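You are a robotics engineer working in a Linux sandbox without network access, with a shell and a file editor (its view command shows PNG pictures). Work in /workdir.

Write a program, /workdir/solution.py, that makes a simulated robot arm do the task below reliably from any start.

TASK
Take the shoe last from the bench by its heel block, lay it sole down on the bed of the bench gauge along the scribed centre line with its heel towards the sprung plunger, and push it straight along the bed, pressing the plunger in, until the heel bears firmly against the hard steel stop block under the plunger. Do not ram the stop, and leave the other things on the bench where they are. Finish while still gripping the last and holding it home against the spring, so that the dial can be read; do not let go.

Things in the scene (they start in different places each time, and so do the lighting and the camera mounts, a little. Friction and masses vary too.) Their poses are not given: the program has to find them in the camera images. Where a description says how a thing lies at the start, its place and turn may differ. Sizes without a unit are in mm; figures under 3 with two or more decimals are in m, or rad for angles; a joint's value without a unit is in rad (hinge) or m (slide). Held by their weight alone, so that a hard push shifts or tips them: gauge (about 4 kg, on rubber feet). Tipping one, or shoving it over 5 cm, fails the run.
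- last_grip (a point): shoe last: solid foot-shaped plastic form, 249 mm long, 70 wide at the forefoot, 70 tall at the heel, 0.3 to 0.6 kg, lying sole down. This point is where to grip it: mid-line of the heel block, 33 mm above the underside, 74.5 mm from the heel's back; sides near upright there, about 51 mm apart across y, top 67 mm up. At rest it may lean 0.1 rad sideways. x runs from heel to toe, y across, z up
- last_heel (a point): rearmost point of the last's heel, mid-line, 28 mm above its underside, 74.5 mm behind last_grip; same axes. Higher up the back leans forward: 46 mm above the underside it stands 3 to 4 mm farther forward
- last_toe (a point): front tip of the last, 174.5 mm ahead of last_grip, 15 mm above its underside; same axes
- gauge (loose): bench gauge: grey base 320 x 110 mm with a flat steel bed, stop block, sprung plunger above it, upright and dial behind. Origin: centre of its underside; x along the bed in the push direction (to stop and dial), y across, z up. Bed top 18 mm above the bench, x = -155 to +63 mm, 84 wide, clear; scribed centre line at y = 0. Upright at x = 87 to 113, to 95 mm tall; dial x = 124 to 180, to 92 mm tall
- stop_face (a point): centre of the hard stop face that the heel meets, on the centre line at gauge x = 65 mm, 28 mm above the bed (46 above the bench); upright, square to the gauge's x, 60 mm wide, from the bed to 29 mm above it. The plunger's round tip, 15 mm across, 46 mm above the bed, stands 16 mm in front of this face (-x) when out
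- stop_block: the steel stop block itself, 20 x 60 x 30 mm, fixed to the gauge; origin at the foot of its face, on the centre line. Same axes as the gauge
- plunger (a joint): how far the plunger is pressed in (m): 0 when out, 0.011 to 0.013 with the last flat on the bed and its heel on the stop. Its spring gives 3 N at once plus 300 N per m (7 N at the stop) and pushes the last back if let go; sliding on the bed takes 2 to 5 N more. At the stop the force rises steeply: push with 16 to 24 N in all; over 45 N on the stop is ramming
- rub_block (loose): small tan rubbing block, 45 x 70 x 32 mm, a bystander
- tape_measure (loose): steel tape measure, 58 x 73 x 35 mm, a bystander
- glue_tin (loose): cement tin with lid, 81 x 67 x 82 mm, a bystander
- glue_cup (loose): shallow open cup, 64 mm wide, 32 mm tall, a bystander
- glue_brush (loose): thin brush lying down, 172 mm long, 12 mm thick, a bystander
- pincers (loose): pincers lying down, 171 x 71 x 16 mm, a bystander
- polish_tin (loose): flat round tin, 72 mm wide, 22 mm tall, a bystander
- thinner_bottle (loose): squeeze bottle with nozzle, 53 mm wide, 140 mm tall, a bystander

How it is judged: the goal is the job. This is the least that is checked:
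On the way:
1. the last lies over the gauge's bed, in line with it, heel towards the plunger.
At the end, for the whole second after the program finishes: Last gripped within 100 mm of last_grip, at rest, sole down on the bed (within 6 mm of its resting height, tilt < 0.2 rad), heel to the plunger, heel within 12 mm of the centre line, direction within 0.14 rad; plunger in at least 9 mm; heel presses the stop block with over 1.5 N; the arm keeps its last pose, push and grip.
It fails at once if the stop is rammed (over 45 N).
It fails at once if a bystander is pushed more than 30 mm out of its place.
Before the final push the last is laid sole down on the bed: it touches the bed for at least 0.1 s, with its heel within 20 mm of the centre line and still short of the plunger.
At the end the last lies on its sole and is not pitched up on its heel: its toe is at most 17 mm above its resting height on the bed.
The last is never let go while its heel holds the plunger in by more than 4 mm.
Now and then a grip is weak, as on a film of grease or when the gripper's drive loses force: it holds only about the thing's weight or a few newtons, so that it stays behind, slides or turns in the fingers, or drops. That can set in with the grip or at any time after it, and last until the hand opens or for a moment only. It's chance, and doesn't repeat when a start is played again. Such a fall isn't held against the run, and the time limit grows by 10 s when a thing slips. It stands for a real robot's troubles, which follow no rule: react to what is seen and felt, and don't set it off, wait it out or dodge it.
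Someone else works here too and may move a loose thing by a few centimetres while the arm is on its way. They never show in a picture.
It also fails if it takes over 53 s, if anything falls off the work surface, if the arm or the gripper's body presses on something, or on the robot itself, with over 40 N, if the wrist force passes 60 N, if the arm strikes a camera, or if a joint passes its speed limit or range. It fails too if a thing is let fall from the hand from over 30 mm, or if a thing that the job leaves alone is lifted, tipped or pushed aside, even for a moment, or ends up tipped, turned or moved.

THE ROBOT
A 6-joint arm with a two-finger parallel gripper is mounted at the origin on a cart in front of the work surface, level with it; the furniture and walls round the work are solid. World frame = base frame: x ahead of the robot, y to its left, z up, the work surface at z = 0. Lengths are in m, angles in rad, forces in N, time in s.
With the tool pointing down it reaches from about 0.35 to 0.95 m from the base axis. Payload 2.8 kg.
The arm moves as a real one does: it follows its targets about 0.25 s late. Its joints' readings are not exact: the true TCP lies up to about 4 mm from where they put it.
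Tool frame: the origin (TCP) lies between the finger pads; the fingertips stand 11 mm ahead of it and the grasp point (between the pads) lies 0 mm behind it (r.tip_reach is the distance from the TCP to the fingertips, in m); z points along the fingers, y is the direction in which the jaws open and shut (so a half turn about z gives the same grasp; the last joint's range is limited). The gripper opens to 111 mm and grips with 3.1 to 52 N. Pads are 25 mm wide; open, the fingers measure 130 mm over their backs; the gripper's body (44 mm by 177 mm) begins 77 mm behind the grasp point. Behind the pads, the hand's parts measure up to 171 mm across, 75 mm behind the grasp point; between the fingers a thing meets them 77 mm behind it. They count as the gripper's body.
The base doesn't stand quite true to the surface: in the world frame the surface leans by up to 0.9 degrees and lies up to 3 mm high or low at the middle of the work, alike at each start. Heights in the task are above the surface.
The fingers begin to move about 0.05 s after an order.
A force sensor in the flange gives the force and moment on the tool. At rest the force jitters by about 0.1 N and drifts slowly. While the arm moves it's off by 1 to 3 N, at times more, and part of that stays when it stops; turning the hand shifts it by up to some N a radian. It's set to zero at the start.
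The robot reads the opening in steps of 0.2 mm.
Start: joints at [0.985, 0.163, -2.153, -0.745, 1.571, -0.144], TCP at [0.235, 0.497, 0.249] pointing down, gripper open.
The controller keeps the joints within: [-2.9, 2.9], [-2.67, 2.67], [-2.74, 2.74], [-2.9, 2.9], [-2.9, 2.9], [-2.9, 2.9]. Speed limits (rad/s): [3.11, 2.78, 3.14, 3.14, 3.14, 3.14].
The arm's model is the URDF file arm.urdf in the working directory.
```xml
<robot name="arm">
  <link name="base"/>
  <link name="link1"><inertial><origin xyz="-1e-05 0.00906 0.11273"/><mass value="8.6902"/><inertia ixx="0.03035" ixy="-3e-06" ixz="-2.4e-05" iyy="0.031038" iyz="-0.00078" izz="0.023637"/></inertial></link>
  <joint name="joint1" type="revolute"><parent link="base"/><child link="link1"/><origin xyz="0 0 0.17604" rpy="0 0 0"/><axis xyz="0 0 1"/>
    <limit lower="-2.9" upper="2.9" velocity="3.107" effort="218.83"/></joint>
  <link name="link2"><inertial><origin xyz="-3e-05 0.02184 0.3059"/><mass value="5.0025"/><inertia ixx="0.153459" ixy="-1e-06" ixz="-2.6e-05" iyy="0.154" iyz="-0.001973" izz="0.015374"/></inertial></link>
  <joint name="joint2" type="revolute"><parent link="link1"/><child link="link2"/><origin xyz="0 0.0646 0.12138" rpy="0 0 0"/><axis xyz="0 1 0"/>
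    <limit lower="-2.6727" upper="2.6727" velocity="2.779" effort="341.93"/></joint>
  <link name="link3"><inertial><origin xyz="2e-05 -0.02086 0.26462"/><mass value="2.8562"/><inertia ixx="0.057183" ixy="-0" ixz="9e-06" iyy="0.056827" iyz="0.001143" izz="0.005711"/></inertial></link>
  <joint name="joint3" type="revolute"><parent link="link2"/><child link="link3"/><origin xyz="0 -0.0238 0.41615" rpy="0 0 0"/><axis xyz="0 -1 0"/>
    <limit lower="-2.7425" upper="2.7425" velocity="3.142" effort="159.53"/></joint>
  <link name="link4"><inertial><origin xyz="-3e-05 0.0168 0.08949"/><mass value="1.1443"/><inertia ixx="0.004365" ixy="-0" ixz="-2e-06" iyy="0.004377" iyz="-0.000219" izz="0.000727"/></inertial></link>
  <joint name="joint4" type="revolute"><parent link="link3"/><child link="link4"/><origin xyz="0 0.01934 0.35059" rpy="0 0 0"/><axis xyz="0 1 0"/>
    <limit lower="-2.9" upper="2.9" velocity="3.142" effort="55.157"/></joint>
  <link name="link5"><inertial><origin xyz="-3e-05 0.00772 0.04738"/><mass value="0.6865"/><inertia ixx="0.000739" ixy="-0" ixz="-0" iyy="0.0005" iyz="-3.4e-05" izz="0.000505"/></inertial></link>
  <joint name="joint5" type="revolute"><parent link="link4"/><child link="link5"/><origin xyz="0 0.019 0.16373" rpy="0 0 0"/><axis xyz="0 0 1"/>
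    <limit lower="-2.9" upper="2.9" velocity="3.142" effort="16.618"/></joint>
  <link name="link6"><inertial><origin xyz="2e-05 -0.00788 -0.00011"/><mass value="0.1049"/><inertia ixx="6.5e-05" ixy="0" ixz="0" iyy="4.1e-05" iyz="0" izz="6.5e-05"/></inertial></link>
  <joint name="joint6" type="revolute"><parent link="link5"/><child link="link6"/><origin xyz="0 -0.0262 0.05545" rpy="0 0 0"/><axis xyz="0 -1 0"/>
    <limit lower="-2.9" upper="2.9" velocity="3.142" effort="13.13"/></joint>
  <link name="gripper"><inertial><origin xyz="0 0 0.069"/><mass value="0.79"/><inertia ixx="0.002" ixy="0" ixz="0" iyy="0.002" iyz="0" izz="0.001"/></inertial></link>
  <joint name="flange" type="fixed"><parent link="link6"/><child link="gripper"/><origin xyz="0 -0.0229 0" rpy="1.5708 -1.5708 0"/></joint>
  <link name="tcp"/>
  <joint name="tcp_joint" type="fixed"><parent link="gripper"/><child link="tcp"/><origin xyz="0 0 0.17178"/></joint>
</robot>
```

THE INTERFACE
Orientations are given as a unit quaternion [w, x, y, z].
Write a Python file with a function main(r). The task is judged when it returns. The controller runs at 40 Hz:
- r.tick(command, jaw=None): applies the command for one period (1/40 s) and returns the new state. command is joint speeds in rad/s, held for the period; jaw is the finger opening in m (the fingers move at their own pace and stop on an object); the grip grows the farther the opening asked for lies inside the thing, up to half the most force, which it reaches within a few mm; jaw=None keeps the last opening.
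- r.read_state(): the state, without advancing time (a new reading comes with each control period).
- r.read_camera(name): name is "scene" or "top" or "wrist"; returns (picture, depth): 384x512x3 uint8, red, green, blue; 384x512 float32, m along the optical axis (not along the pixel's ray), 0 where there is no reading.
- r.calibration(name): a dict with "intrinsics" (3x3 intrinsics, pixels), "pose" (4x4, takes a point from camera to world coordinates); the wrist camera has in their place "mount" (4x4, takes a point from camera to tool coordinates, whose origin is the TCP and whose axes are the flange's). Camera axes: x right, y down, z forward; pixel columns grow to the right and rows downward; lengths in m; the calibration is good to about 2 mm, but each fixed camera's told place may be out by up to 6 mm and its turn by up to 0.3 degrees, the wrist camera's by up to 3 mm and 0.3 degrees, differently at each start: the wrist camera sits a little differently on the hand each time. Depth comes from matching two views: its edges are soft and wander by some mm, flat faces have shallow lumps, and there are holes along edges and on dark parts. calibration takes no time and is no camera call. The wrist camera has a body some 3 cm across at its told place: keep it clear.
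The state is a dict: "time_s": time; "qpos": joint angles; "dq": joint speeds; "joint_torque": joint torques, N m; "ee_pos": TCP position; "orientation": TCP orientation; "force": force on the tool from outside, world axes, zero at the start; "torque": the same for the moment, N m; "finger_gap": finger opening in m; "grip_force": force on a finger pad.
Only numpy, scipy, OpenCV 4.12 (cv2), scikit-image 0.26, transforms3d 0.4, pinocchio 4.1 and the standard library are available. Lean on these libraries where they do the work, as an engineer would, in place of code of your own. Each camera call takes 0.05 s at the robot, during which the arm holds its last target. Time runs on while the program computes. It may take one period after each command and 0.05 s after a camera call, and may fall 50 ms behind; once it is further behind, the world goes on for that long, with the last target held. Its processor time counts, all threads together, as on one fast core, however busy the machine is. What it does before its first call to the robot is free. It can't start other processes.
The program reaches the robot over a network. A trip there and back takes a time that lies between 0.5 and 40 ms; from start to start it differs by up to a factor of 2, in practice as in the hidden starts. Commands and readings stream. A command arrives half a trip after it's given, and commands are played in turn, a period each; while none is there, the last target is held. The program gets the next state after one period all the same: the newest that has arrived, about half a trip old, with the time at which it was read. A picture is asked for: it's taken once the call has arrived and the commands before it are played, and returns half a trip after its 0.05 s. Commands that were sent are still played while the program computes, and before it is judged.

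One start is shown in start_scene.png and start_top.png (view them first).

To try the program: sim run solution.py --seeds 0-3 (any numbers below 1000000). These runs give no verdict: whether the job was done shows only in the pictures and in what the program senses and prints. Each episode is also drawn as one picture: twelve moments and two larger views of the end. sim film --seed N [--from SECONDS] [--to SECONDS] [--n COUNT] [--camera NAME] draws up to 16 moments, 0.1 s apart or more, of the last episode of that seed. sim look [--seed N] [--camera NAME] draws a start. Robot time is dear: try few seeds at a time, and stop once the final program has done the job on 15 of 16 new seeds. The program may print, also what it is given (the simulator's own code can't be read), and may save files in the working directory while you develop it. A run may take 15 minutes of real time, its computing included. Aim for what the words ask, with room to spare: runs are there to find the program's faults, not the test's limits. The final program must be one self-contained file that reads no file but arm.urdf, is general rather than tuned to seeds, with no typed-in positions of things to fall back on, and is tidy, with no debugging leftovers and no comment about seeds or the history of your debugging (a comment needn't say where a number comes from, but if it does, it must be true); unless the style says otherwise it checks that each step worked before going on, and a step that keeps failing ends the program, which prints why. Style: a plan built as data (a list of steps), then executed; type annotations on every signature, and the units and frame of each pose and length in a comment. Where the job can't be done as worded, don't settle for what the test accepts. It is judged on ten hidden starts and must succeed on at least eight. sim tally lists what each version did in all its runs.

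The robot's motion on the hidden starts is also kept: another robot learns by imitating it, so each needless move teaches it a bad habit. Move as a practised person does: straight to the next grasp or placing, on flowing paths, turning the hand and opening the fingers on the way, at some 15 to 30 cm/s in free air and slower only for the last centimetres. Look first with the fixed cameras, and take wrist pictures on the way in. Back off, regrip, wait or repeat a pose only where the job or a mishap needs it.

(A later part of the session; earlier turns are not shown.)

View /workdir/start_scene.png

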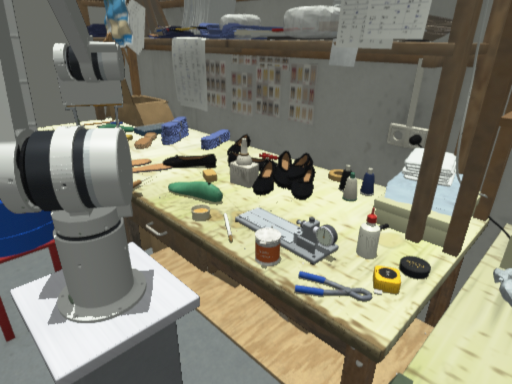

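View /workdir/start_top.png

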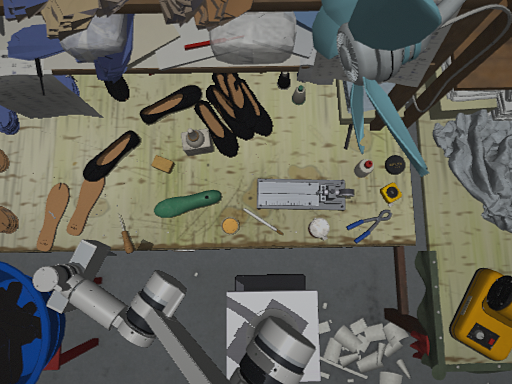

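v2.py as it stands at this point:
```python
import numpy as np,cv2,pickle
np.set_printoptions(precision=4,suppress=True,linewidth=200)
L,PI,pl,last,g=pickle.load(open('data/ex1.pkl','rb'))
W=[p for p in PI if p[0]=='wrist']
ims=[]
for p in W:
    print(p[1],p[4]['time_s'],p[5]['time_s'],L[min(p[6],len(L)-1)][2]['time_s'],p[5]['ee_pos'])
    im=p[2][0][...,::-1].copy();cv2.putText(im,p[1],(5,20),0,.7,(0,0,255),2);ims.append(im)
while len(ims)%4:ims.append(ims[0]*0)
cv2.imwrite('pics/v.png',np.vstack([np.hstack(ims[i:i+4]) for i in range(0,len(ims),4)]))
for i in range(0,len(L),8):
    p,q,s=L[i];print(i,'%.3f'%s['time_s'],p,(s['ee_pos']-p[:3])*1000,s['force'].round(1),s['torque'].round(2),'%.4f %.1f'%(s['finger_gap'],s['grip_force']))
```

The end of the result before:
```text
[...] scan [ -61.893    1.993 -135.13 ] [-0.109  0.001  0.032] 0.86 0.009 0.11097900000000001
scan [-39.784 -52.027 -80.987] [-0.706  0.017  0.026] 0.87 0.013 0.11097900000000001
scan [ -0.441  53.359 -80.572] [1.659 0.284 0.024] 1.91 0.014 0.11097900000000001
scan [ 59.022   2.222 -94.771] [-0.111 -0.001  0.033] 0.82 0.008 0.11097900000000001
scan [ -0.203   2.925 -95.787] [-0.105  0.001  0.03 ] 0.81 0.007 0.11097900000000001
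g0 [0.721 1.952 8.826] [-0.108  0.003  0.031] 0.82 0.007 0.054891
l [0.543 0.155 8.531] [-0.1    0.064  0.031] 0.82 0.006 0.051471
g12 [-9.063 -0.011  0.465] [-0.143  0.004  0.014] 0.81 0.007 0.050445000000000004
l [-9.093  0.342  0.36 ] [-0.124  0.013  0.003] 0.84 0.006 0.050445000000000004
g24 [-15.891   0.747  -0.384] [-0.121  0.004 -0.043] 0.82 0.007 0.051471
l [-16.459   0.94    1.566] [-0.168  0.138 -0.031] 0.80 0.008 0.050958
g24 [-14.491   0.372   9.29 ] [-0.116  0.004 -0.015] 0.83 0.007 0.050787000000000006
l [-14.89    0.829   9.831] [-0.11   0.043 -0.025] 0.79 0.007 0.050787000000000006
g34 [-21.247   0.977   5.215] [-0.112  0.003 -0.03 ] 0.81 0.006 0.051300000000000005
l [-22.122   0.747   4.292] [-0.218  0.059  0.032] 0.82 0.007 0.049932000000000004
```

```bash
cd /workdir; cat > solution.py <<'E'
"""Lay a shoe last on the bench gauge and hold its heel home against the stop.

Units are m, rad, s and N throughout. A Pose is a 4x4 matrix; `a_in_b` takes
points from frame a to frame b, and a pose without such a name is in the world.
  world  the robot's base: x ahead, y left, z up
  hand   origin at the TCP, y between the jaws, z up the fingers (the tool
         frame turned half about its x), so x is to the toe when the last is held
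  last   origin at last_grip, x from heel to toe, z up
  gauge  origin at the centre of its underside, x towards the stop, z up
"""
from collections import Counter, deque
from dataclasses import dataclass, field
from typing import Any, Callable

import cv2
import numpy as np
import pinocchio as pin
from scipy.optimize import least_squares
from scipy.spatial import cKDTree
from scipy.spatial.transform import Rotation
from scipy.special import expit

Array = np.ndarray
Pose = np.ndarray

# --- The robot ---------------------------------------------------------------
PERIOD = 1 / 40             # s, control period
LAG = 0.25                  # s, by which the arm follows its target
EXPOSURE = 0.05             # s, from a picture to the state read after it
FREE_SPEED = 0.29           # m/s, peak TCP speed in free air
TURN_SPEED = 1.1            # rad/s, peak turning speed of the hand
PUSH_STIFFNESS = 4000.0     # N/m, of the arm along the bed, roughly
HAND_IN_TOOL = np.diag([1.0, -1.0, -1.0, 1.0])
WORK_AREA = ((0.33, 0.85), (-0.55, 0.60))   # m, world x and y ranges searched

# --- The last (m, last frame) ------------------------------------------------
HEEL = np.array([-0.0745, 0.0, -0.005])     # rearmost point
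TOE = np.array([0.1745, 0.0, -0.018])       # front tip
SOLE_DEPTH = 0.033                          # underside below the origin
# The pads go on the waist at the front of the heel block, over its widest line:
# both their edges bear there, which keeps the heavy forepart from tipping down.
GRASP = np.array([0.012, 0.0, -0.007])
# Half-ellipse sections of the upper side, from wrist-camera scans. Columns:
# x, half width, and the heights of top and widest line above the underside.
SECTIONS = 1e-3 * np.array([
    [-74.5, 4.0, 34.0, 28.0], [-71, 15.5, 47.5, 26.0], [-64, 20.7, 52.9, 26.0],
    [-54, 22.5, 59.3, 26.0], [-40, 25.2, 64.2, 25.0], [-25, 27.0, 68.0, 24.0],
    [0, 25.7, 67.5, 22.0], [20, 25.7, 63.4, 21.0], [40, 26.6, 58.5, 19.0],
    [60, 29.9, 52.2, 16.5], [80, 33.4, 45.1, 14.5], [100, 35.0, 39.8, 13.5],
    [120, 35.1, 35.0, 12.0], [140, 29.7, 29.9, 11.0], [155, 24.2, 25.4, 10.0],
    [168, 12.0, 20.0, 10.0], [174.5, 3.0, 16.0, 13.0]])

# --- The gauge (m, gauge frame) ----------------------------------------------
BASE_HALF = np.array([0.160, 0.055])        # half length and half width
BASE_TOP, BED_TOP = 0.014, 0.018            # z
BED_X, BED_HALF_WIDTH = (-0.155, 0.063), 0.042
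HEAD_X = (0.065, 0.180)                     # stop block, upright and dial
STOP_X = 0.065                              # the heel's x when it is home
PLUNGER_X = 0.053                           # the heel's x as it meets the plunger
LAY_X = 0.032                               # the heel's x when it is laid down

# --- The job -----------------------------------------------------------------
JAW_OPEN = 0.090            # m, finger gap on the way to the last
HELD_GAP = (0.044, 0.060)   # m, finger gap on the heel block
FIRM_GRIP = 18.0            # N, least pad force of a sound grip
HOVER = 0.075               # m, TCP above the grasp, fingertips clear of the last
CARRY_CLEARANCE = 0.030     # m, sole above the highest thing under the path
LAY_HOVER = 0.008           # m, sole above the bed at the last look
BED_LOAD = 6.0              # N, of the sole on the bed while it slides
PUSH_FORCE = 20.0           # N, in all, along the bed
MAX_TRIES = 4               # failures of one step that end the program


class Fault(Exception):
    """A step did not work; the message says why."""


# --- Geometry ----------------------------------------------------------------

def make_pose(position: Any = (0, 0, 0), angles: Any = (0, 0, 0)) -> Pose:
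    """Pose from a position (m) and roll, pitch, yaw (rad), both in the parent frame."""
    pose = np.eye(4)
    pose[:3, :3] = pin.rpy.rpyToMatrix(*map(float, angles))
    pose[:3, 3] = position
    return pose


def angles_of(pose: Pose) -> Array:
    """Roll, pitch and yaw (rad) of a pose in its parent frame."""
    return pin.rpy.matrixToRpy(np.ascontiguousarray(pose[:3, :3]))


def to_parent(pose: Pose, points: Array) -> Array:
    """Points (m) in the pose's own frame, expressed in its parent frame."""
    return points @ pose[:3, :3].T + pose[:3, 3]


def to_local(pose: Pose, points: Array) -> Array:
    """Points (m) in the pose's parent frame, expressed in its own frame."""
    return (points - pose[:3, 3]) @ pose[:3, :3]


def raised(pose: Pose, height: float) -> Pose:
    """The world pose moved straight up by `height` (m)."""
    return make_pose((0, 0, height)) @ pose


def offset_between(a: Pose, b: Pose) -> tuple[float, float]:
    """Distance (m) and angle (rad) between two poses given in the same frame."""
    turn = Rotation.from_matrix(a[:3, :3].T @ b[:3, :3]).magnitude()
    return float(np.linalg.norm(a[:3, 3] - b[:3, 3])), float(turn)


def wrap(angle: float) -> float:
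    """The angle (rad) brought into -pi..pi."""
    return (angle + np.pi) % (2 * np.pi) - np.pi


# --- Seeing ------------------------------------------------------------------

@dataclass
class View:
    """One picture as an image-shaped point cloud."""
    points: Array       # m, world; rows x columns x 3
    valid: Array        # pixels that have a depth
    green: Array        # pixels of the last's colour
    hand: Pose          # world pose of the hand as the picture was taken
    close: bool         # taken by the wrist camera


def make_view(picture: Array, depth: Array, intrinsics: Array, camera: Pose, hand: Pose,
              close: bool) -> View:
    """Turn a picture and its depth (m) into a View; `camera` and `hand` are in the world."""
    stride = 2 if close else 1
    rows, columns = np.ogrid[:depth.shape[0]:stride, :depth.shape[1]:stride]
    depth = depth[::stride, ::stride]
    points = np.dstack([(columns - intrinsics[0, 2]) / intrinsics[0, 0] * depth,
                        (rows - intrinsics[1, 2]) / intrinsics[1, 1] * depth, depth])
    hsv = cv2.cvtColor(np.ascontiguousarray(picture[::stride, ::stride]), cv2.COLOR_RGB2HSV)
    green = cv2.inRange(hsv, (55, 70, 15), (95, 255, 255)) > 0
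    points = to_parent(camera, points.reshape(-1, 3)).reshape(points.shape)
    return View(points, depth > 0, green, hand, close)


def grown(mask: Array, pixels: int) -> Array:
    """The image mask widened by some pixels on every side."""
    return cv2.dilate(mask.astype(np.uint8), np.ones((2 * pixels + 1,) * 2, np.uint8)) > 0


def thinned(points: Array, count: int) -> Array:
    """At most `count` of the rows, evenly picked."""
    return points[np.linspace(0, len(points) - 1, min(count, len(points))).astype(int)]


def over_bench(view: View, top: float) -> Array:
    """Mask of the pixels inside the work area and below world z = `top` (m)."""
    (x0, x1), (y0, y1) = WORK_AREA
    x, y, z = np.moveaxis(view.points, -1, 0)
    return view.valid & (x > x0) & (x < x1) & (y > y0) & (y < y1) & (z > -0.03) & (z < top)


def fit_bench(view: View) -> Array:
    """The bench top as (a, b, c): world z = a x + b y + c (m)."""
    points = thinned(view.points[over_bench(view, 0.03)], 3000)
    if len(points) < 500:
        raise Fault("the bench is not in view")
    design = np.c_[points[:, :2], np.ones(len(points))]
    plane = np.array([0.0, 0.0, np.percentile(points[:, 2], 30)])
    for band in (0.008, 0.005, 0.004, 0.003):
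        near = np.abs(design @ plane - points[:, 2]) < band
        plane = np.linalg.lstsq(design[near], points[near, 2], rcond=None)[0]
    return plane


def height_above(bench: Array, points: Array) -> Array:
    """Heights (m) of world points above the bench plane."""
    return points[..., 2] - points[..., :2] @ bench[:2] - bench[2]


def last_surface() -> tuple[Array, Array]:
    """Points (m) and unit normals on the last's upper side, in the last frame."""
    x = np.linspace(SECTIONS[0, 0], SECTIONS[-1, 0], 125)
    half, top, widest = (np.interp(x, SECTIONS[:, 0], c)[:, None] for c in SECTIONS.T[1:])
    around = np.linspace(-0.15, np.pi + 0.15, 50)
    grid = np.dstack([np.repeat(x[:, None], len(around), axis=1), half * np.cos(around),
                      widest + (top - widest) * np.sin(around) - SOLE_DEPTH])
    normals = np.cross(np.gradient(grid, axis=1), np.gradient(grid, axis=0)).reshape(-1, 3)
    return grid.reshape(-1, 3), normals / np.linalg.norm(normals, axis=1, keepdims=True)


SURFACE, NORMALS = last_surface()
SURFACE_TREE = cKDTree(SURFACE)


def align_last(points: Array, pose: Pose) -> tuple[float, Pose]:
    """Point-to-plane ICP of world points (m): mean misfit (m) and the last's world pose."""
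    damping = np.diag([1e-2] * 3 + [1e-4] * 3)
    for _ in range(14):
        local = to_local(pose, points)
        distance, nearest = SURFACE_TREE.query(local, eps=0.1)
        normals = NORMALS[nearest]
        error = np.sum((local - SURFACE[nearest]) * normals, axis=1)
        jacobian = np.c_[normals, np.cross(local, normals)]
        weighted = jacobian.T / (1 + (distance / max(0.002, 2 * np.median(distance))) ** 2)
        step = np.linalg.solve(weighted @ jacobian + damping, weighted @ error)
        if np.linalg.norm(step[:3]) > 0.05:
            return np.inf, pose
        pose = pose @ make_pose(step[:3], step[3:])
        if np.abs(step[:3]).max() < 1e-4 and np.abs(step[3:]).max() < 1e-3:
            break
    return float(np.mean(np.maximum(np.abs(error), distance - 0.0015))), pose


def guess_last(points: Array, stations: tuple[float, ...]) -> list[Pose]:
    """Rough world poses of the last, were the points (m) centred at each station (last x)."""
    centre = points.mean(axis=0)
    axis = np.linalg.svd(points - centre, full_matrices=False)[2][0]
    guesses = []
    for toe in (axis, -axis):
        for x in stations:
            back, top, front = np.interp([x - 0.05, x, x + 0.05], SECTIONS[:, 0], SECTIONS[:, 2])
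            pitch = np.arctan2(front - back, 0.1) - np.arcsin(toe[2])
            pose = make_pose(centre, (0, pitch, np.arctan2(toe[1], toe[0])))
            guesses.append(pose @ make_pose((-x, 0, SOLE_DEPTH + 0.007 - top)))
    return sorted(guesses, key=lambda guess: abs(angles_of(guess)[1]))


def find_last(view: View, expected: Pose | None = None) -> Pose | None:
    """World pose of the last, or None if nothing in view has its colour and shape."""
    mask = ~grown(~view.green, 2 if view.close else 1) & over_bench(view, 0.25)
    count, labels, stats, _ = cv2.connectedComponentsWithStats(mask.astype(np.uint8))
    if count < 2 or stats[1:, cv2.CC_STAT_AREA].max() < (1200 if view.close else 200):
        return None
    points = thinned(view.points[labels == 1 + stats[1:, cv2.CC_STAT_AREA].argmax()], 350)
    good, passable = (0.0008, 0.0013) if view.close else (0.003, 0.005)    # m, misfit
    guesses = guess_last(points, (0.05, 0.0, 0.1, -0.03) if view.close else (0.05,))
    fits = []
    for guess in ([] if expected is None else [expected]) + guesses:
        fits.append(align_last(points, guess))
        if fits[-1][0] < good:
            break
    misfit, pose = min(fits, key=lambda fit: fit[0])
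    return pose if misfit < passable else None


def gauge_profile(xy: Array, placing: Array, blur: float) -> Array:
    """Heights (m) of base and bed at world xy (m), for a gauge at world (x, y, yaw)."""
    cos, sin = np.cos(placing[2]), np.sin(placing[2])
    x, y = ((xy - placing[:2]) @ np.array([[cos, -sin], [sin, cos]])).T
    base = np.minimum(BASE_HALF[0] - np.abs(x), BASE_HALF[1] - np.abs(y))
    bed = np.minimum(np.minimum(x - BED_X[0], BED_X[1] - x), BED_HALF_WIDTH - np.abs(y))
    return BASE_TOP * expit(base / blur) + (BED_TOP - BASE_TOP) * expit(bed / blur)


def search_gauge(xy: Array, heights: Array, expected: Array | None) -> Array:
    """World (x, y, yaw) of the low slab with bare bench round it that best fits the base."""
    cell, rim = 0.005, 4                    # m, and cells of bench round the base
    votes = np.where(heights > BASE_TOP * 0.6, 1.0, -1.0)
    box = tuple(int(n) for n in 2 * np.round(BASE_HALF[::-1] / cell) + 1)
    if expected is None:
        centre, reach, yaws = xy.mean(axis=0), 0.6, np.arange(0, np.pi, 0.1)
    else:
        centre, reach, yaws = expected[:2], 0.26, expected[2] + np.linspace(-0.36, 0.36, 13)
    half = int(reach / cell)
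    size = 2 * half + 1
    shift = cell * np.hypot(*np.ogrid[-half:half + 1, -half:half + 1])
    best = (-np.inf, np.zeros(3))
    for yaw in yaws:
        turn = np.array([[np.cos(yaw), -np.sin(yaw)], [np.sin(yaw), np.cos(yaw)]])
        i, j = np.clip(np.round((xy - centre) @ turn / cell) + half, 0, size - 1).astype(int).T
        grid = np.bincount(i * size + j, votes, size * size).reshape(size, size)[1:-1, 1:-1]
        grid = np.pad(grid, 1).astype(np.float32)
        inner, outer = (cv2.boxFilter(grid, -1, (box[0] + more, box[1] + more), normalize=False,
                                      borderType=cv2.BORDER_CONSTANT) for more in (0, 2 * rim))
        score = inner if expected is not None else 2 * inner - outer
        if expected is not None:            # of equal fits, the one nearest the old place
            score = np.where(shift < 0.08, score - 500 * shift - 60 * abs(yaw - expected[2]), -1e9)
        peak = np.unravel_index(score.argmax(), score.shape)
        if score[peak] > best[0]:
            best = (score[peak], np.r_[centre + turn @ (np.array(peak) - half) * cell, yaw])
    return best[1]


def find_gauge(view: View, expected: Pose | None = None) -> Pose | None:
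    """World pose of the gauge, or None if it does not show."""
    bench = fit_bench(view)
    heights = height_above(bench, view.points)
    tall = view.valid & (heights > BED_TOP + 0.010)
    low = over_bench(view, 0.05) & ~grown(tall | view.green, 3 if view.close else 1)
    samples = np.c_[view.points[low][:, :2], heights[low]]
    before = None
    if expected is not None:
        before = np.r_[expected[:2, 3], angles_of(expected)[2]]
        samples = samples[np.linalg.norm(samples[:, :2] - before[:2], axis=1) < 0.26]
    coarse = thinned(samples, 9000)
    placing = search_gauge(coarse[:, :2], coarse[:, 2], before)
    if expected is None:                    # the stop and dial are at the tall end
        x, y, _ = to_local(make_pose((*placing[:2], 0), (0, 0, placing[2])), view.points[tall]).T
        head = x[(np.abs(y) < 0.03) & (np.abs(x) > HEAD_X[0]) & (np.abs(x) < HEAD_X[1])]
        if len(head) < 50:
            return None
        placing[2] += np.pi if np.median(head) < 0 else 0.0
    near = thinned(samples[gauge_profile(samples[:, :2], placing, 0.005) > 0.0004], 3000)
    if np.count_nonzero(near[:, 2] > BASE_TOP * 0.6) < 200:
        return None
    blur, noise = (0.001, 0.002) if view.close else (0.002, 0.004)      # m

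    def residuals(trial: Array) -> Array:
        """Height errors (m), and a weak pull that steadies what the view leaves open."""
        return np.r_[gauge_profile(near[:, :2], trial, blur) - near[:, 2],
                     (trial - placing) * (0.3, 0.3, 0.03)]

    fit = least_squares(residuals, placing, loss="soft_l1", f_scale=noise,
                        x_scale=(0.01, 0.01, 0.1), xtol=1e-4, max_nfev=12)
    if np.mean(np.abs(fit.fun) < 2 * noise) < 0.75:
        return None
    x, y, yaw = fit.x
    lean = make_pose((x, y, bench @ (x, y, 1)), (bench[1], -bench[0], 0))
    return lean @ make_pose(angles=(0, 0, yaw))


def find_clutter(view: View, gauge: Pose) -> Array:
    """World points (m) on whatever stands on the bench besides the last and the gauge."""
    heights = height_above(fit_bench(view), view.points).astype(np.float32)
    standing = cv2.medianBlur(np.where(view.valid, heights, 0), 3) > 0.012
    points = view.points[over_bench(view, 0.16) & standing & ~grown(view.green, 3)]
    local = to_local(gauge, points)
    return points[(np.abs(local[:, :2]) > BASE_HALF + (0.035, 0.012)).any(axis=1)]


# --- Moving ------------------------------------------------------------------

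@dataclass
class Stroke:
    """One smooth displacement of the hand. Overlapping strokes add up to a flowing path."""
    change: Array       # world x, y, z (m) and roll, pitch, yaw (rad)
    start: float        # s, on the arm's clock
    duration: float     # s

    def at(self, clock: float) -> Array:
        """The part of the change (m, rad) made by this time (s)."""
        phase = min(max((clock - self.start) / self.duration, 0.0), 1.0)
        return self.change * (1 - np.cos(np.pi * phase)) / 2


ALL_AXES = np.ones(6)
VERTICAL = np.array([0.0, 0, 1, 0, 0, 0])
LEVEL = ALL_AXES - VERTICAL


class Arm:
    """Streams the hand's planned path to the robot and reads its senses."""

    def __init__(self, robot: Any) -> None:
        self.robot = robot
        self.model = pin.buildModelFromUrdf("arm.urdf")
        self.data = self.model.createData()
        self.tcp = self.model.getFrameId("tcp")
        self.state = robot.read_state()
        self.joints = np.array(self.state["qpos"])      # rad, the controller's target
        self.origin = self.coordinates(self.hand)       # where the strokes start from
        self.strokes: list[Stroke] = []
        self.clock = 0.0                                # s, along the planned path
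        self.behind = 0.0                               # s, lost to pictures
        self.jaw: float | None = None                   # m, opening asked for
        self.forces = deque([self.state["force"]], maxlen=8)    # N, world

    def hand_at(self, joints: Array) -> Pose:
        """World pose of the hand at these joint angles (rad)."""
        pin.framesForwardKinematics(self.model, self.data, joints)
        return self.data.oMf[self.tcp].homogeneous @ HAND_IN_TOOL

    @staticmethod
    def coordinates(pose: Pose) -> Array:
        """World x, y, z (m), roll, pitch, yaw (rad), the yaw within the last joint's turn."""
        roll, pitch, yaw = angles_of(pose)
        bearing = np.arctan2(pose[1, 3], pose[0, 3])
        return np.r_[pose[:3, 3], roll, pitch, bearing + wrap(yaw - bearing)]

    @property
    def hand(self) -> Pose:
        """World pose of the hand, as measured."""
        return self.hand_at(np.array(self.state["qpos"]))

    @property
    def target(self) -> Array:
        """World coordinates (m, rad) that the hand is asked to be at now."""
        return self.origin + sum(stroke.at(self.clock) for stroke in self.strokes)

    @property
    def goal(self) -> Array:
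        """World coordinates (m, rad) at which the planned path ends."""
        return self.origin + sum(stroke.change for stroke in self.strokes)

    @property
    def time_left(self) -> float:
        """Time (s) until the planned path ends."""
        return max([0.0] + [s.start + s.duration - self.clock for s in self.strokes])

    def force(self, readings: int = 3) -> Array:
        """Force on the tool (N, world), averaged over the newest readings."""
        return np.mean(list(self.forces)[-readings:], axis=0)

    def distance_to(self, pose: Pose) -> float:
        """Distance (m) from the measured TCP to a world pose."""
        return float(np.linalg.norm(self.state["ee_pos"] - pose[:3, 3]))

    def move(self, pose: Pose, axes: Array = ALL_AXES, speed: float = FREE_SPEED,
             least: float = 0.3, delay: float = 0.0) -> float:
        """Add a stroke that makes the path end at the world pose, on the chosen axes.

        It starts after `delay` (s), peaks at `speed` (m/s) and takes at least
        `least` (s). Returns its duration (s).
        """
        change = (self.coordinates(pose) - self.goal) * axes
        duration = max(least, np.pi / 2 * np.linalg.norm(change[:3]) / speed,
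                       np.pi / 2 * np.linalg.norm(change[3:]) / TURN_SPEED)
        self.strokes.append(Stroke(change, self.clock + delay, duration))
        return duration

    def nudge(self, shift: Array) -> None:
        """Shift the whole path by a small world displacement (m)."""
        self.origin[:3] += shift

    def halt(self) -> None:
        """Drop the rest of the planned path."""
        self.origin, self.strokes = self.target, []

    def yield_to_contact(self) -> None:
        """Halt, and take back the travel that the lagging arm has yet to make."""
        self.halt()
        self.nudge(self.state["ee_pos"] - self.origin[:3])

    def tick(self) -> None:
        """Follow the path for one control period."""
        catch_up = min(max(self.behind, 0.0), PERIOD)
        self.behind -= catch_up
        self.clock += PERIOD + catch_up
        target = self.target
        pose, joints = make_pose(target[:3], target[3:]), self.joints.copy()
        for _ in range(2):
            now = self.hand_at(joints)
            error = np.r_[pose[:3, 3] - now[:3, 3], pin.log3(pose[:3, :3] @ now[:3, :3].T)]
            jacobian = pin.computeFrameJacobian(self.model, self.data, joints, self.tcp,
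                                                pin.LOCAL_WORLD_ALIGNED)
            joints += jacobian.T @ np.linalg.solve(jacobian @ jacobian.T + 1e-5 * np.eye(6), error)
        joints = np.clip(joints, self.model.lowerPositionLimit + 0.05,
                         self.model.upperPositionLimit - 0.05)
        speeds = (joints - self.joints) / PERIOD
        speeds /= max(1.0, np.max(np.abs(speeds) / (0.7 * self.model.velocityLimit)))
        self.joints += speeds * PERIOD
        self.state = self.robot.tick(speeds, self.jaw)
        self.forces.append(self.state["force"])

    def follow(self, until: Callable[[], bool] | None = None,
               watch: Callable[[], None] | None = None, linger: float = LAG) -> bool:
        """Follow the path until told, or for `linger` (s) past its end; True if told."""
        end = self.clock + self.time_left + linger
        while until is None or not until():
            if self.clock >= end:
                return False
            self.tick()
            if watch is not None:
                watch()
        return True

    def look(self, camera: str) -> View:
        """Take a picture; the path makes up for the pause just before and after it."""
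        if self.time_left > 0:
            self.behind += PERIOD
            self.tick()
            self.behind += EXPOSURE
        picture, depth = self.robot.read_camera(camera)
        self.state = self.robot.read_state()
        hand = self.hand_at(self.state["qpos"] - EXPOSURE * np.array(self.state["dq"]))
        calibration = self.robot.calibration(camera)
        close = "mount" in calibration
        pose = hand @ HAND_IN_TOOL @ calibration["mount"] if close else calibration["pose"]
        return make_view(picture, depth, calibration["intrinsics"], pose, hand, close)


# --- The steps ---------------------------------------------------------------

@dataclass
class Job:
    """The arm and what is known of the scene."""
    arm: Arm
    last: Pose = field(default_factory=make_pose)           # world, as last seen
    gauge: Pose = field(default_factory=make_pose)          # world, as last seen
    last_in_hand: Pose = field(default_factory=make_pose)   # hand frame, while held
    clutter: Array = field(default_factory=lambda: np.empty((0, 3)))    # m, world
    held_gap: float = 0.0                                   # m, finger gap of the grip
    tare: Array = field(default_factory=lambda: np.zeros(3))    # N, world, last hanging free

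    def heel(self, hand: Pose) -> Array:
        """The held last's heel (m, gauge frame) with the hand at this world pose."""
        return to_local(self.gauge, to_parent(hand @ self.last_in_hand, HEEL))

    def hand_over_bed(self, heel_x: float, height: float) -> Pose:
        """World hand pose that holds the last upright on the centre line, heel first.

        The heel is at gauge x = `heel_x` and the sole `height` above the bed (m).
        """
        last_in_gauge = make_pose((heel_x + HEEL[0], 0, BED_TOP + SOLE_DEPTH + height),
                                  (0, 0, np.pi))
        return self.gauge @ last_in_gauge @ np.linalg.inv(self.last_in_hand)

    def load(self) -> Array:
        """Force (N, gauge axes) on the held last from what it touches."""
        return (self.arm.force() - self.tare) @ self.gauge[:3, :3]

    def feel_grip(self) -> None:
        """Raise a Fault if the fingers tell of a slip."""
        state = self.arm.state
        if abs(state["finger_gap"] - self.held_gap) > 0.0035:
            raise Fault("the last slipped in the fingers")
        if state["grip_force"] < FIRM_GRIP / 2:
            raise Fault("the grip lost its force")

    def look_at_load(self, with_gauge: bool) -> bool:
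        """Re-measure the held last, and the gauge if asked; True if the gauge showed."""
        view = self.arm.look("wrist")
        last = find_last(view, view.hand @ self.last_in_hand)
        if last is None:
            raise Fault("the last is not to be seen in the hand")
        self.last, self.last_in_hand = last, np.linalg.inv(view.hand) @ last
        shift, turn = offset_between(self.last_in_hand, make_pose(-GRASP))
        if shift > 0.022 or turn > 0.25:
            raise Fault(f"the last sits {shift * 1e3:.0f} mm and {turn:.2f} rad off in the hand")
        gauge = find_gauge(view, self.gauge) if with_gauge else None
        if gauge is not None:
            self.gauge = gauge
        return gauge is not None


def grasp_pose(last: Pose) -> Pose:
    """World hand pose for gripping the last at this world pose, leaning as it does."""
    roll, pitch, yaw = angles_of(last)
    return make_pose(to_parent(last, GRASP), (*np.clip((roll, pitch), -0.3, 0.3), yaw))


def highest_under(clutter: Array, start: Pose, end: Pose) -> float:
    """World z (m) of the highest clutter that the last passes over between two hand poses."""
    highest = 0.0
    for point in np.linspace(Arm.coordinates(start), Arm.coordinates(end), 12):
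        x, y, _ = to_local(make_pose(point[:3], (0, 0, point[5])), clutter).T
        under = (x > HEEL[0] - GRASP[0] - 0.02) & (x < TOE[0] + 0.01) & (np.abs(y) < 0.06)
        if np.count_nonzero(under) > 4:
            highest = max(highest, np.sort(clutter[under, 2])[-4])
    return highest


def survey(job: Job) -> None:
    """Find the last, the gauge and the other things with the top camera."""
    view = job.arm.look("top")
    last, gauge = find_last(view), find_gauge(view)
    if last is None or gauge is None:
        raise Fault(f"the {'last' if last is None else 'gauge'} is not to be seen")
    job.last = make_pose(last[:3, 3], (0, 0, angles_of(last)[2]))
    job.gauge, job.clutter = gauge, find_clutter(view, gauge)


def sight_last(job: Job) -> None:
    """Update the loose last's pose from the wrist camera, or else from a fixed one."""
    for camera in ("wrist", "top", "scene"):
        last = find_last(job.arm.look(camera), job.last)
        if last is not None:
            job.last = last
            return
    raise Fault("the last is not to be seen")


def straddles(hand: Pose, last: Pose) -> bool:
    """Whether open fingers at this world pose can go straight to the grasp."""
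    x, y, _ = to_local(last, hand[:3, 3]) - GRASP
    return abs(x) < 0.045 and abs(y) < 0.010 and offset_between(hand, grasp_pose(last))[1] < 0.3


def approach(job: Job) -> None:
    """Bring the open fingers over the last, correcting by wrist pictures on the way."""
    arm = job.arm
    arm.jaw = JAW_OPEN
    if straddles(arm.hand, job.last):
        return
    for _ in range(3):
        over = raised(grasp_pose(job.last), HOVER)
        if arm.goal[2] < over[2, 3] - 0.01:         # clear the last before crossing it
            arm.move(over, LEVEL, delay=0.7 * arm.move(over, VERTICAL, least=0.4))
        else:
            arm.move(over, VERTICAL, least=1.1 * arm.move(over, LEVEL, speed=0.9 * FREE_SPEED))
        if arm.distance_to(over) > 0.2:
            arm.follow(until=lambda: arm.distance_to(over) < 0.12)
            sight_last(job)
            arm.move(raised(grasp_pose(job.last), HOVER), least=arm.time_left)
        arm.follow(until=lambda: arm.time_left < 0.15)
        sight_last(job)
        if straddles(make_pose(arm.goal[:3], arm.goal[3:]), job.last):
            return
    raise Fault("the last does not stay in its place")


def descend(job: Job) -> None:
    """Lower the fingers round the heel block, stopping if they meet something."""
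    arm, grasp = job.arm, grasp_pose(job.last)
    if max(np.abs(angles_of(job.last)[:2])) > 0.7:
        raise Fault("the last does not lie on its sole")
    free = arm.force(8)
    arm.move(grasp, LEVEL, speed=0.12)
    arm.move(grasp, VERTICAL, speed=0.17)

    def blocked() -> bool:
        """Whether something bears on the fingers."""
        return bool(np.linalg.norm(arm.force(2) - free) > 10)

    arm.follow(until=lambda: blocked() or (arm.time_left == 0 and arm.distance_to(grasp) < 0.012),
               linger=2 * LAG)
    if blocked():
        arm.yield_to_contact()
    if arm.distance_to(grasp) > 0.014:
        raise Fault("the fingers did not get down round the last")


def grip(job: Job) -> None:
    """Close on the last, and use the moment to see whether the gauge is still in its place."""
    arm = job.arm
    arm.jaw = 0.0
    arm.tick()
    gauge = find_gauge(arm.look("top"), job.gauge)
    if gauge is not None and offset_between(gauge, job.gauge)[0] > 0.012:
        job.gauge = gauge
    firm = arm.follow(until=lambda: arm.state["grip_force"] > FIRM_GRIP, linger=0.9)
    arm.tick()
    job.held_gap, job.last_in_hand = arm.state["finger_gap"], make_pose(-GRASP)
    if not HELD_GAP[0] < job.held_gap < HELD_GAP[1]:
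        raise Fault(f"the fingers closed to {job.held_gap * 1e3:.0f} mm, not on the heel block")
    if not firm:
        raise Fault("the grip is weak")


def carry(job: Job) -> None:
    """Lift the last and take it, low and in one sweep, to just above the bed."""
    arm, start = job.arm, job.arm.hand
    over = job.hand_over_bed(LAY_X, LAY_HOVER)
    if arm.distance_to(over) < 0.04 and abs(job.heel(start)[1]) < 0.02:     # already on the bed
        arm.move(over, LEVEL, speed=0.1, delay=0.6 * arm.move(over, VERTICAL))
        arm.follow(watch=job.feel_grip, linger=0.0)
        return
    floor = max(highest_under(job.clutter, start, over) - 0.01, job.gauge[2, 3] + BED_TOP)
    cruise = floor + CARRY_CLEARANCE + SOLE_DEPTH + GRASP[2]        # m, world z of the TCP
    rise = arm.move(raised(start, max(cruise - start[2, 3], 0.01)), VERTICAL, speed=0.16)
    arm.move(over, LEVEL, delay=0.55 * rise)
    arm.follow(until=lambda: arm.state["ee_pos"][2] > arm.goal[2] - 0.012, watch=job.feel_grip)
    job.look_at_load(with_gauge=False)
    arm.move(job.hand_over_bed(LAY_X, LAY_HOVER), LEVEL, least=0.7 * arm.time_left)
    arm.follow(until=lambda: np.linalg.norm(arm.state["ee_pos"][:2] - arm.goal[:2]) < 0.06,
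               watch=job.feel_grip)
    job.look_at_load(with_gauge=True)
    over = job.hand_over_bed(LAY_X, LAY_HOVER)
    arm.move(over, LEVEL, speed=0.15)
    arm.move(over, VERTICAL, speed=0.12, least=arm.time_left + 0.1)
    arm.follow(watch=job.feel_grip, linger=0.0)


def line_up(job: Job) -> None:
    """Check from close by that the last will land on the centre line, and correct it."""
    arm = job.arm
    for _ in range(4):
        seen = job.look_at_load(with_gauge=True)
        over = job.hand_over_bed(LAY_X, LAY_HOVER)
        shift, turn = offset_between(over, make_pose(arm.goal[:3], arm.goal[3:]))
        if seen and shift < 0.008 and turn < 0.06:
            return
        if not seen:
            gauge = find_gauge(arm.look("top"), job.gauge)
            job.gauge = job.gauge if gauge is None else gauge
        arm.move(job.hand_over_bed(LAY_X, LAY_HOVER), speed=0.12)
        arm.follow(watch=job.feel_grip, linger=LAG / 2)
    raise Fault("the last could not be lined up with the gauge")


def lay_down(job: Job) -> None:
    """Lower the last until the bed is felt to carry it."""
    arm = job.arm
    job.tare = arm.force(6)
    arm.move(job.hand_over_bed(LAY_X, 0.001))
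    lowest = arm.goal[2] - 0.009                                    # m, world z
    while job.load()[2] < 3.0 or job.heel(arm.hand)[2] > BED_TOP + SOLE_DEPTH + HEEL[2] + 0.003:
        if job.load()[2] > 15 or arm.goal[2] < lowest:
            arm.yield_to_contact()
            raise Fault("the last did not come down flat on the bed")
        if arm.time_left < 0.1:
            arm.nudge(np.array([0, 0, -0.006 * PERIOD]))
        arm.tick()
        job.feel_grip()
    arm.nudge(np.array([0, 0, 0.0008]))                             # the arm's run-on


def push_home(job: Job) -> None:
    """Slide the last along the bed and build up the push against the stop."""
    arm, along = job.arm, job.gauge[:3, 0]
    pending = deque([0.0], maxlen=round(LAG / PERIOD))      # m, asked for but not yet travelled
    asked = job.heel(arm.hand)[0]                           # m, gauge x asked of the heel
    speed = lift = steady = 0.0                             # m/s, m, s
    deadline = arm.clock + 6.0
    while steady < 0.25:
        push, support = -job.load()[0], job.load()[2]
        if job.heel(arm.hand)[0] > STOP_X + 0.007 and push < 0.75 * PUSH_FORCE:
            raise Fault("the fingers slid along the last")
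        if arm.clock > deadline or push > 1.6 * PUSH_FORCE:
            raise Fault(f"the push did not settle ({push:.0f} N)")
        wanted = ((PUSH_FORCE - push) / PUSH_STIFFNESS - sum(pending)) / 0.15
        if push < 12 and asked < STOP_X - 0.002:            # brisk until the stop is near
            wanted = max(wanted, 0.007, min(0.05, 5 * (STOP_X - 0.002 - asked)))
        speed = min(wanted, speed + 0.2 * PERIOD)
        settle = np.clip(lift + 0.0002 * (support - BED_LOAD) * PERIOD, -0.003, 0.002) - lift
        arm.nudge(along * speed * PERIOD + (0, 0, settle))
        pending.append(speed * PERIOD)
        asked, lift = asked + speed * PERIOD, lift + settle
        arm.tick()
        job.feel_grip()
        steady = steady + PERIOD if abs(push - PUSH_FORCE) < 1.5 else 0.0


def confirm(job: Job) -> None:
    """Check by eye and by feel that the last lies true and is held home."""
    job.look_at_load(with_gauge=False)
    job.arm.tick()
    job.feel_grip()
    x, y, z = to_local(job.gauge, to_parent(job.last, HEEL))
    roll, pitch, yaw = angles_of(np.linalg.inv(job.gauge) @ job.last)
    push, skew = -job.load()[0], wrap(yaw - np.pi)
    report = (f"push {push:.1f} N, heel {(x - STOP_X) * 1e3:+.1f} mm from the stop and "
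              f"{y * 1e3:+.1f} mm off the line, skew {skew:+.2f}, roll {roll:+.2f}, "
              f"pitch {pitch:+.2f} rad")
    if (abs(push - PUSH_FORCE) > 3 or abs(x - STOP_X) > 0.007 or abs(y) > 0.008
            or abs(z - BED_TOP - SOLE_DEPTH - HEEL[2]) > 0.006
            or abs(skew) > 0.09 or abs(roll) > 0.15 or abs(pitch) > 0.06):
        raise Fault(f"the last is not held home true: {report}")
    print(f"The last is home: {report}")


# --- Recovering --------------------------------------------------------------

def stand_by(job: Job) -> None:
    """Stop where the arm is."""
    job.arm.halt()
    job.arm.follow()


def back_off(job: Job) -> None:
    """Lift the empty hand clear of the last and look for it again."""
    arm = job.arm
    arm.halt()
    arm.move(raised(grasp_pose(job.last), 1.5 * HOVER), VERTICAL, least=0.5)
    arm.follow()
    sight_last(job)


def set_down(job: Job) -> None:
    """Lower a badly held last until it is carried: on the bed if near it, else on the bench."""
    arm, start = job.arm, job.arm.hand
    job.last_in_hand = make_pose(-GRASP)
    x, y, _ = job.heel(start)
    near_gauge = x > -BASE_HALF[0] - 0.015 and abs(y) < BASE_HALF[1] + 0.04
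    rest = job.hand_over_bed(LAY_X - 0.01, 0.0)
    if near_gauge or highest_under(job.clutter, start, start) > 0:
        if start[2, 3] < rest[2, 3] + 0.004:
            return
        arm.move(rest, LEVEL, speed=0.2)
        arm.follow(linger=0.0)
    else:
        rest = raised(rest, -BED_TOP)
    sag = -to_local(start, job.last[:3, 3])[2] - GRASP[2]           # m, slid down the fingers
    free = arm.force(8)[2]
    arm.move(raised(rest, max(sag, 0.0)), VERTICAL, speed=0.07)
    if arm.follow(until=lambda: arm.force(2)[2] - free > 9):
        arm.yield_to_contact()


def let_go(job: Job) -> None:
    """After a slip: see the last safely carried, open the hand and find the last again."""
    arm = job.arm
    stand_by(job)
    if arm.state["finger_gap"] > HELD_GAP[0] / 2:
        job.last = arm.hand @ job.last_in_hand
        sight_last(job)
        for _ in range(3):                  # never open while the plunger is held in
            pressed = to_local(job.gauge, to_parent(job.last, HEEL))[0] - PLUNGER_X
            if pressed < -0.003:
                break
            back = arm.goal[:3] - job.gauge[:3, 0] * (pressed + PLUNGER_X - LAY_X)
            arm.move(make_pose(back + (0, 0, 0.001), arm.goal[3:]), speed=0.06)
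            arm.follow()
            sight_last(job)
        else:
            raise Fault("the last could not be drawn back off the plunger")
        set_down(job)
    arm.jaw = JAW_OPEN
    arm.follow(until=lambda: arm.state["finger_gap"] > JAW_OPEN - 0.004, linger=1.0)
    sight_last(job)


# --- The plan ----------------------------------------------------------------

@dataclass(frozen=True)
class Step:
    """An action that checks its own outcome, and what to do if it fails."""
    action: Callable[[Job], None]
    recovery: Callable[[Job], None]
    resume_at: Callable[[Job], None]


PLAN = [
    Step(survey, recovery=stand_by, resume_at=survey),
    Step(approach, recovery=back_off, resume_at=approach),
    Step(descend, recovery=back_off, resume_at=approach),
    Step(grip, recovery=let_go, resume_at=approach),
    Step(carry, recovery=let_go, resume_at=approach),
    Step(line_up, recovery=let_go, resume_at=approach),
    Step(lay_down, recovery=let_go, resume_at=approach),
    Step(push_home, recovery=let_go, resume_at=approach),
    Step(confirm, recovery=let_go, resume_at=approach),
]


def execute(plan: list[Step], job: Job) -> None:
    """Run the steps in turn; give up, saying why, when one keeps failing."""
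    failures: Counter[str] = Counter()
    index = 0
    while index < len(plan):
        step = plan[index]
        name = step.action.__name__
        try:
            step.action(job)
            index += 1
        except Fault as fault:
            failures[name] += 1
            print(f"{job.arm.state['time_s']:.1f} s, {name} failed: {fault}")
            try:
                if failures[name] == MAX_TRIES:
                    raise Fault(f"{name} failed {MAX_TRIES} times")
                step.recovery(job)
            except Fault as reason:
                print(f"Giving up: {reason}")
                stand_by(job)
                return
            index = [other.action for other in plan].index(step.resume_at)


def main(r: Any) -> None:
    """Do the job with the robot `r`."""
    cv2.setNumThreads(1)
    execute(PLAN, Job(Arm(r)))
E
cat > off.py <<'E'
import numpy as np,pickle,glob,time,solution as S
from scipy.spatial.transform import Rotation as Ro
np.set_printoptions(precision=4,suppress=True,linewidth=200)
def v6(T): return None if T is None else np.r_[T[:3,3],S.angles_of(T)]
for f in sorted(glob.glob('data/cap*')):
    d=pickle.load(open(f,'rb'));t=[time.time()];v=S.make_view(*d['top'],d['top_cal']['intrinsics'],d['top_cal']['pose'],np.eye(4),False);t+=[time.time()]
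    l=S.find_last(v);t+=[time.time()];g=S.find_gauge(v);t+=[time.time()];c=S.find_clutter(v,g);t+=[time.time()]
    print(v6(l),v6(g),np.diff(t),S.highest_under(c,S.grasp_pose(l),g@S.make_pose((-.055,0,0),(0,0,np.pi))))
    v=S.make_view(*d['scene'],d['scene_cal']['intrinsics'],d['scene_cal']['pose'],np.eye(4),False);print('  sc',v6(S.find_last(v)),v6(S.find_gauge(v,g)))
L,PI,pl,last,g=pickle.load(open('data/ex1.pkl','rb'))
import pinocchio as pin
M=pin.buildModelFromUrdf('arm.urdf');D=M.createData()
def fk(q): pin.framesForwardKinematics(M,D,q);return D.oMf[M.getFrameId('tcp')].homogeneous
G=S.make_pose((*g[:2],0),(0,0,g[2]))
for p in PI:
  for e in ((0,.025,.05) if p[1]=='mov' else (0,)):
    T=fk(p[5]['qpos']-e*p[5]['dq']);c=p[3];w='mount' in c
    t=time.time();v=S.make_view(*p[2],c['intrinsics'],T@c['mount'] if w else c['pose'],T,w);l=S.find_last(v);t1=time.time()
    try:gg=S.find_gauge(v,G)
    except Exception as x:gg=None;print(repr(x))
    print(p[0],p[1],e,v6(l),v6(gg),'%.3f %.3f'%(t1-t,time.time()-t1))
E
OMP_NUM_THREADS=1 python off.py
```

```text
[ 0.4908  0.3101  0.0323 -0.0495  0.0037  1.8618] [ 0.547  -0.0752  0.0012 -0.006   0.     -1.629 ] [0.0167 0.0105 0.0317 0.0042] 0.0
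  sc [ 0.4872  0.3062  0.0397 -0.0098  0.0247  1.8392] [ 0.5437 -0.0778  0.007  -0.0074  0.0071 -1.6231]
[ 0.438   0.2759  0.0324 -0.0844  0.03    1.4361] [ 0.5883 -0.0487 -0.0033 -0.0029  0.0044 -1.246 ] [0.0045 0.0066 0.0235 0.004 ] 0.0
  sc [ 0.4397  0.2577  0.0398 -0.3009 -0.1145  1.4722] [ 0.5927 -0.0582  0.0051 -0.0022  0.0078 -1.2533]
[ 0.478   0.251   0.032  -0.1199 -0.0002  1.7663] [ 0.5647 -0.0693 -0.0007 -0.0074 -0.0025 -1.5952] [0.004  0.005  0.0235 0.004 ] 0.0
  sc [ 0.4742  0.2578  0.0312 -0.2297  0.0115  1.78  ] [ 0.5622 -0.0636  0.0026 -0.0001 -0.0012 -1.5979]
[ 0.443   0.2668  0.0276 -0.1863  0.0263  1.2038] [ 0.5222  0.0114 -0.005  -0.0073  0.001  -1.583 ] [0.0029 0.0042 0.0241 0.0041] 0.0
  sc [ 0.438   0.2587  0.0355 -0.056  -0.0139  1.1485] [ 0.5228  0.0156  0.0058 -0.0056  0.0023 -1.5829]
[ 0.4475  0.3003  0.0379 -0.2386  0.009   1.0824] [ 0.5754 -0.166   0.0042  0.0024 -0.0024  1.5773] [0.0034 0.0048 0.0268 0.0045] 0.09797591974383835
  sc [ 0.4368  0.3002  0.0369 -0.2391 -0.0026  1.031 ] [ 0.5704 -0.1579  0.0022  0.0023 -0.0064  1.5696]
[0.4732 0.276  0.0338 0.1254 0.0017 1.2812] [ 0.587  -0.0741  0.0017 -0.0049 -0.0006 -1.4528] [0.004  0.0066 0.0251 0.0044] 0.032674026652865784
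  sc None [ 0.5871 -0.0648  0.0079 -0.0025  0.0044 -1.497 ]
[ 0.4268  0.285   0.0309 -0.099  -0.003   1.582 ] [ 0.5961 -0.0885 -0.0015 -0.0051  0.0033 -1.2587] [0.0031 0.006  0.0262 0.0044] 0.0
  sc None [ 0.5983 -0.0866  0.0038 -0.0063  0.0015 -1.2856]
[ 0.4651  0.3044  0.0351 -0.0722  0.0034  1.9808] [ 0.532  -0.0116  0.0018  0.0003  0.0023 -1.5331] [0.004  0.0096 0.026  0.0047] 0.0
  sc [ 0.4669  0.3002  0.0309 -0.3581 -0.1076  1.9755] [ 0.5305 -0.0077  0.0012 -0.0028  0.0045 -1.5365]
top start 0 [ 0.4915  0.3062  0.0319 -0.0757 -0.0211  1.8677] [ 0.5481 -0.0787  0.0011 -0.0055  0.0001 -1.6291] 0.023 0.014
scene start 0 [ 0.4885  0.3035  0.0403 -0.1037  0.0106  1.8593] [ 0.5442 -0.0777  0.0069 -0.0069  0.0062 -1.6338] 0.014 0.011
wrist mov 0 [ 0.5006  0.3038  0.0299 -0.0375 -0.0071  1.8466] None 0.005 0.004
wrist mov 0.025 [ 0.4931  0.3052  0.0321 -0.0372 -0.0072  1.8316] None 0.007 0.004
wrist mov 0.05 [ 0.4855  0.3064  0.0344 -0.0374 -0.0073  1.8174] None 0.006 0.004
wrist mov 0 [ 0.4984  0.2991  0.0304 -0.1053  0.0001  1.8814] None 0.006 0.005
wrist mov 0.025 [ 0.4931  0.3017  0.0325 -0.1056  0.0001  1.8689] None 0.005 0.004
wrist mov 0.05 [ 0.4877  0.3043  0.0346 -0.1058  0.0001  1.8563] None 0.005 0.004
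wrist above 0 [ 0.4883  0.3045  0.0351 -0.114   0.0015  1.8631] None 0.003 0.005
top above 0 [ 0.4477  0.475  -0.023  -0.0505 -0.7054 -1.2942] [ 0.5481 -0.0769  0.0009 -0.004   0.0009 -1.6257] 0.014 0.014
scene above 0 [ 0.489   0.306   0.0448 -0.0045  0.05    1.8314] [ 0.5431 -0.0785  0.0072 -0.0059  0.0064 -1.6265] 0.010 0.010
wrist mov 0 [ 0.4878  0.3041  0.0287 -0.0975  0.0019  1.8536] None 0.004 0.005
wrist mov 0.025 [ 0.488   0.3042  0.0321 -0.0983  0.0018  1.8536] None 0.003 0.005
wrist mov 0.05 [ 0.4881  0.3043  0.0354 -0.0991  0.0017  1.8536] None 0.005 0.005
wrist low 0 [ 0.4881  0.3049  0.035  -0.104   0.0004  1.855 ] None 0.005 0.005
wrist at 0 [ 0.4878  0.3068  0.035  -0.1039  0.0041  1.855 ] None 0.006 0.005
wrist closed 0 [ 0.4897  0.3062  0.0354 -0.1109  0.0024  1.8679] None 0.005 0.005
wrist lift 0 [ 0.4889  0.3073  0.1122 -0.1151  0.5252  1.8215] None 0.012 0.005
top lift 0 None [ 0.5479 -0.0781  0.0007 -0.0066  0.0003 -1.6266] 0.005 0.012
scene lift 0 None [ 0.5429 -0.077   0.0066 -0.0087  0.0067 -1.6261] 0.018 0.011
wrist mov 0 [ 0.501   0.2492  0.1137 -0.1159  0.5414  1.7657] None 0.011 0.005
wrist mov 0.025 [ 0.5     0.2546  0.1137 -0.1159  0.5414  1.7707] None 0.011 0.005
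wrist mov 0.05 [ 0.4988  0.26    0.1137 -0.1159  0.5415  1.7758] None 0.010 0.005
wrist mov 0 [ 0.5215  0.1398  0.114  -0.1237  0.546   1.6624] None 0.011 0.007
wrist mov 0.025 [ 0.52    0.1471  0.1139 -0.1235  0.546   1.6695] None 0.011 0.007
wrist mov 0.05 [ 0.5185  0.1544  0.1139 -0.1237  0.546   1.6767] None 0.012 0.007
wrist mov 0 [ 0.5379  0.0304  0.1146 -0.1294  0.5487  1.5636] [ 0.5441 -0.0902  0.0028 -0.0064 -0.0048 -1.6148] 0.011 0.014
wrist mov 0.025 [ 0.5368  0.0354  0.1141 -0.1278  0.5486  1.5693] [ 0.5435 -0.0851  0.0022 -0.0076 -0.0045 -1.6098] 0.011 0.012
wrist mov 0.05 [ 0.5357  0.0404  0.1136 -0.1262  0.5485  1.575 ] [ 0.5429 -0.0801  0.0018 -0.0091 -0.0051 -1.6052] 0.011 0.013
wrist over 0 [ 0.5493 -0.0212  0.1136 -0.1222  0.5311  1.5168] [ 0.542  -0.0772  0.0018 -0.009  -0.0046 -1.6051] 0.011 0.013
top over 0 [ 0.541  -0.0106  0.1003  0.3075  0.5257  1.1562] [ 0.5473 -0.0788  0.0009 -0.0037  0.0002 -1.6295] 0.011 0.012
scene over 0 [ 0.5488 -0.0257  0.1192 -0.2024  0.5067  1.4756] [ 0.5445 -0.0781  0.0071 -0.0061  0.007  -1.6406] 0.013 0.011
wrist over2 0 [ 0.5498 -0.0205  0.0777 -0.1246  0.2576  1.533 ] [ 0.5427 -0.0768  0.0017 -0.0091 -0.0048 -1.605 ] 0.011 0.012
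top over2 0 [ 0.5593  0.0111  0.0591 -0.1227  0.2642  1.5702] [ 0.5475 -0.0784  0.0007 -0.0042  0.0004 -1.6313] 0.012 0.013
scene over2 0 None [ 0.5428 -0.0799  0.007  -0.0079  0.0071 -1.6329] 0.007 0.011
wrist laid 0 [ 0.5505 -0.0229  0.0523 -0.1528 -0.01    1.5345] [ 0.543  -0.0766  0.002  -0.0089 -0.0048 -1.5998] 0.005 0.011
top laid 0 [0.5565 0.0464 0.038  0.3633 0.0726 1.405 ] [ 0.5479 -0.077   0.0008 -0.0046  0.0006 -1.6274] 0.012 0.012
scene laid 0 [ 0.5494  0.0032  0.0507 -0.3756  0.0273  1.5797] [ 0.5429 -0.077   0.007  -0.0079  0.0066 -1.6336] 0.009 0.011
wrist home 0 [ 0.5486 -0.0648  0.0522 -0.1469 -0.0139  1.5377] [ 0.5425 -0.0779  0.0017 -0.0092 -0.0046 -1.6015] 0.005 0.012
top home 0 [ 0.5523 -0.0653  0.0502 -0.2919 -0.0083  1.5992] [ 0.5488 -0.0771  0.0007 -0.0042  0.0008 -1.6229] 0.011 0.012
scene home 0 [ 0.5523 -0.0441  0.0478 -0.5269 -0.0035  1.7143] [ 0.5437 -0.0785  0.007  -0.0068  0.0065 -1.6299] 0.010 0.011
```

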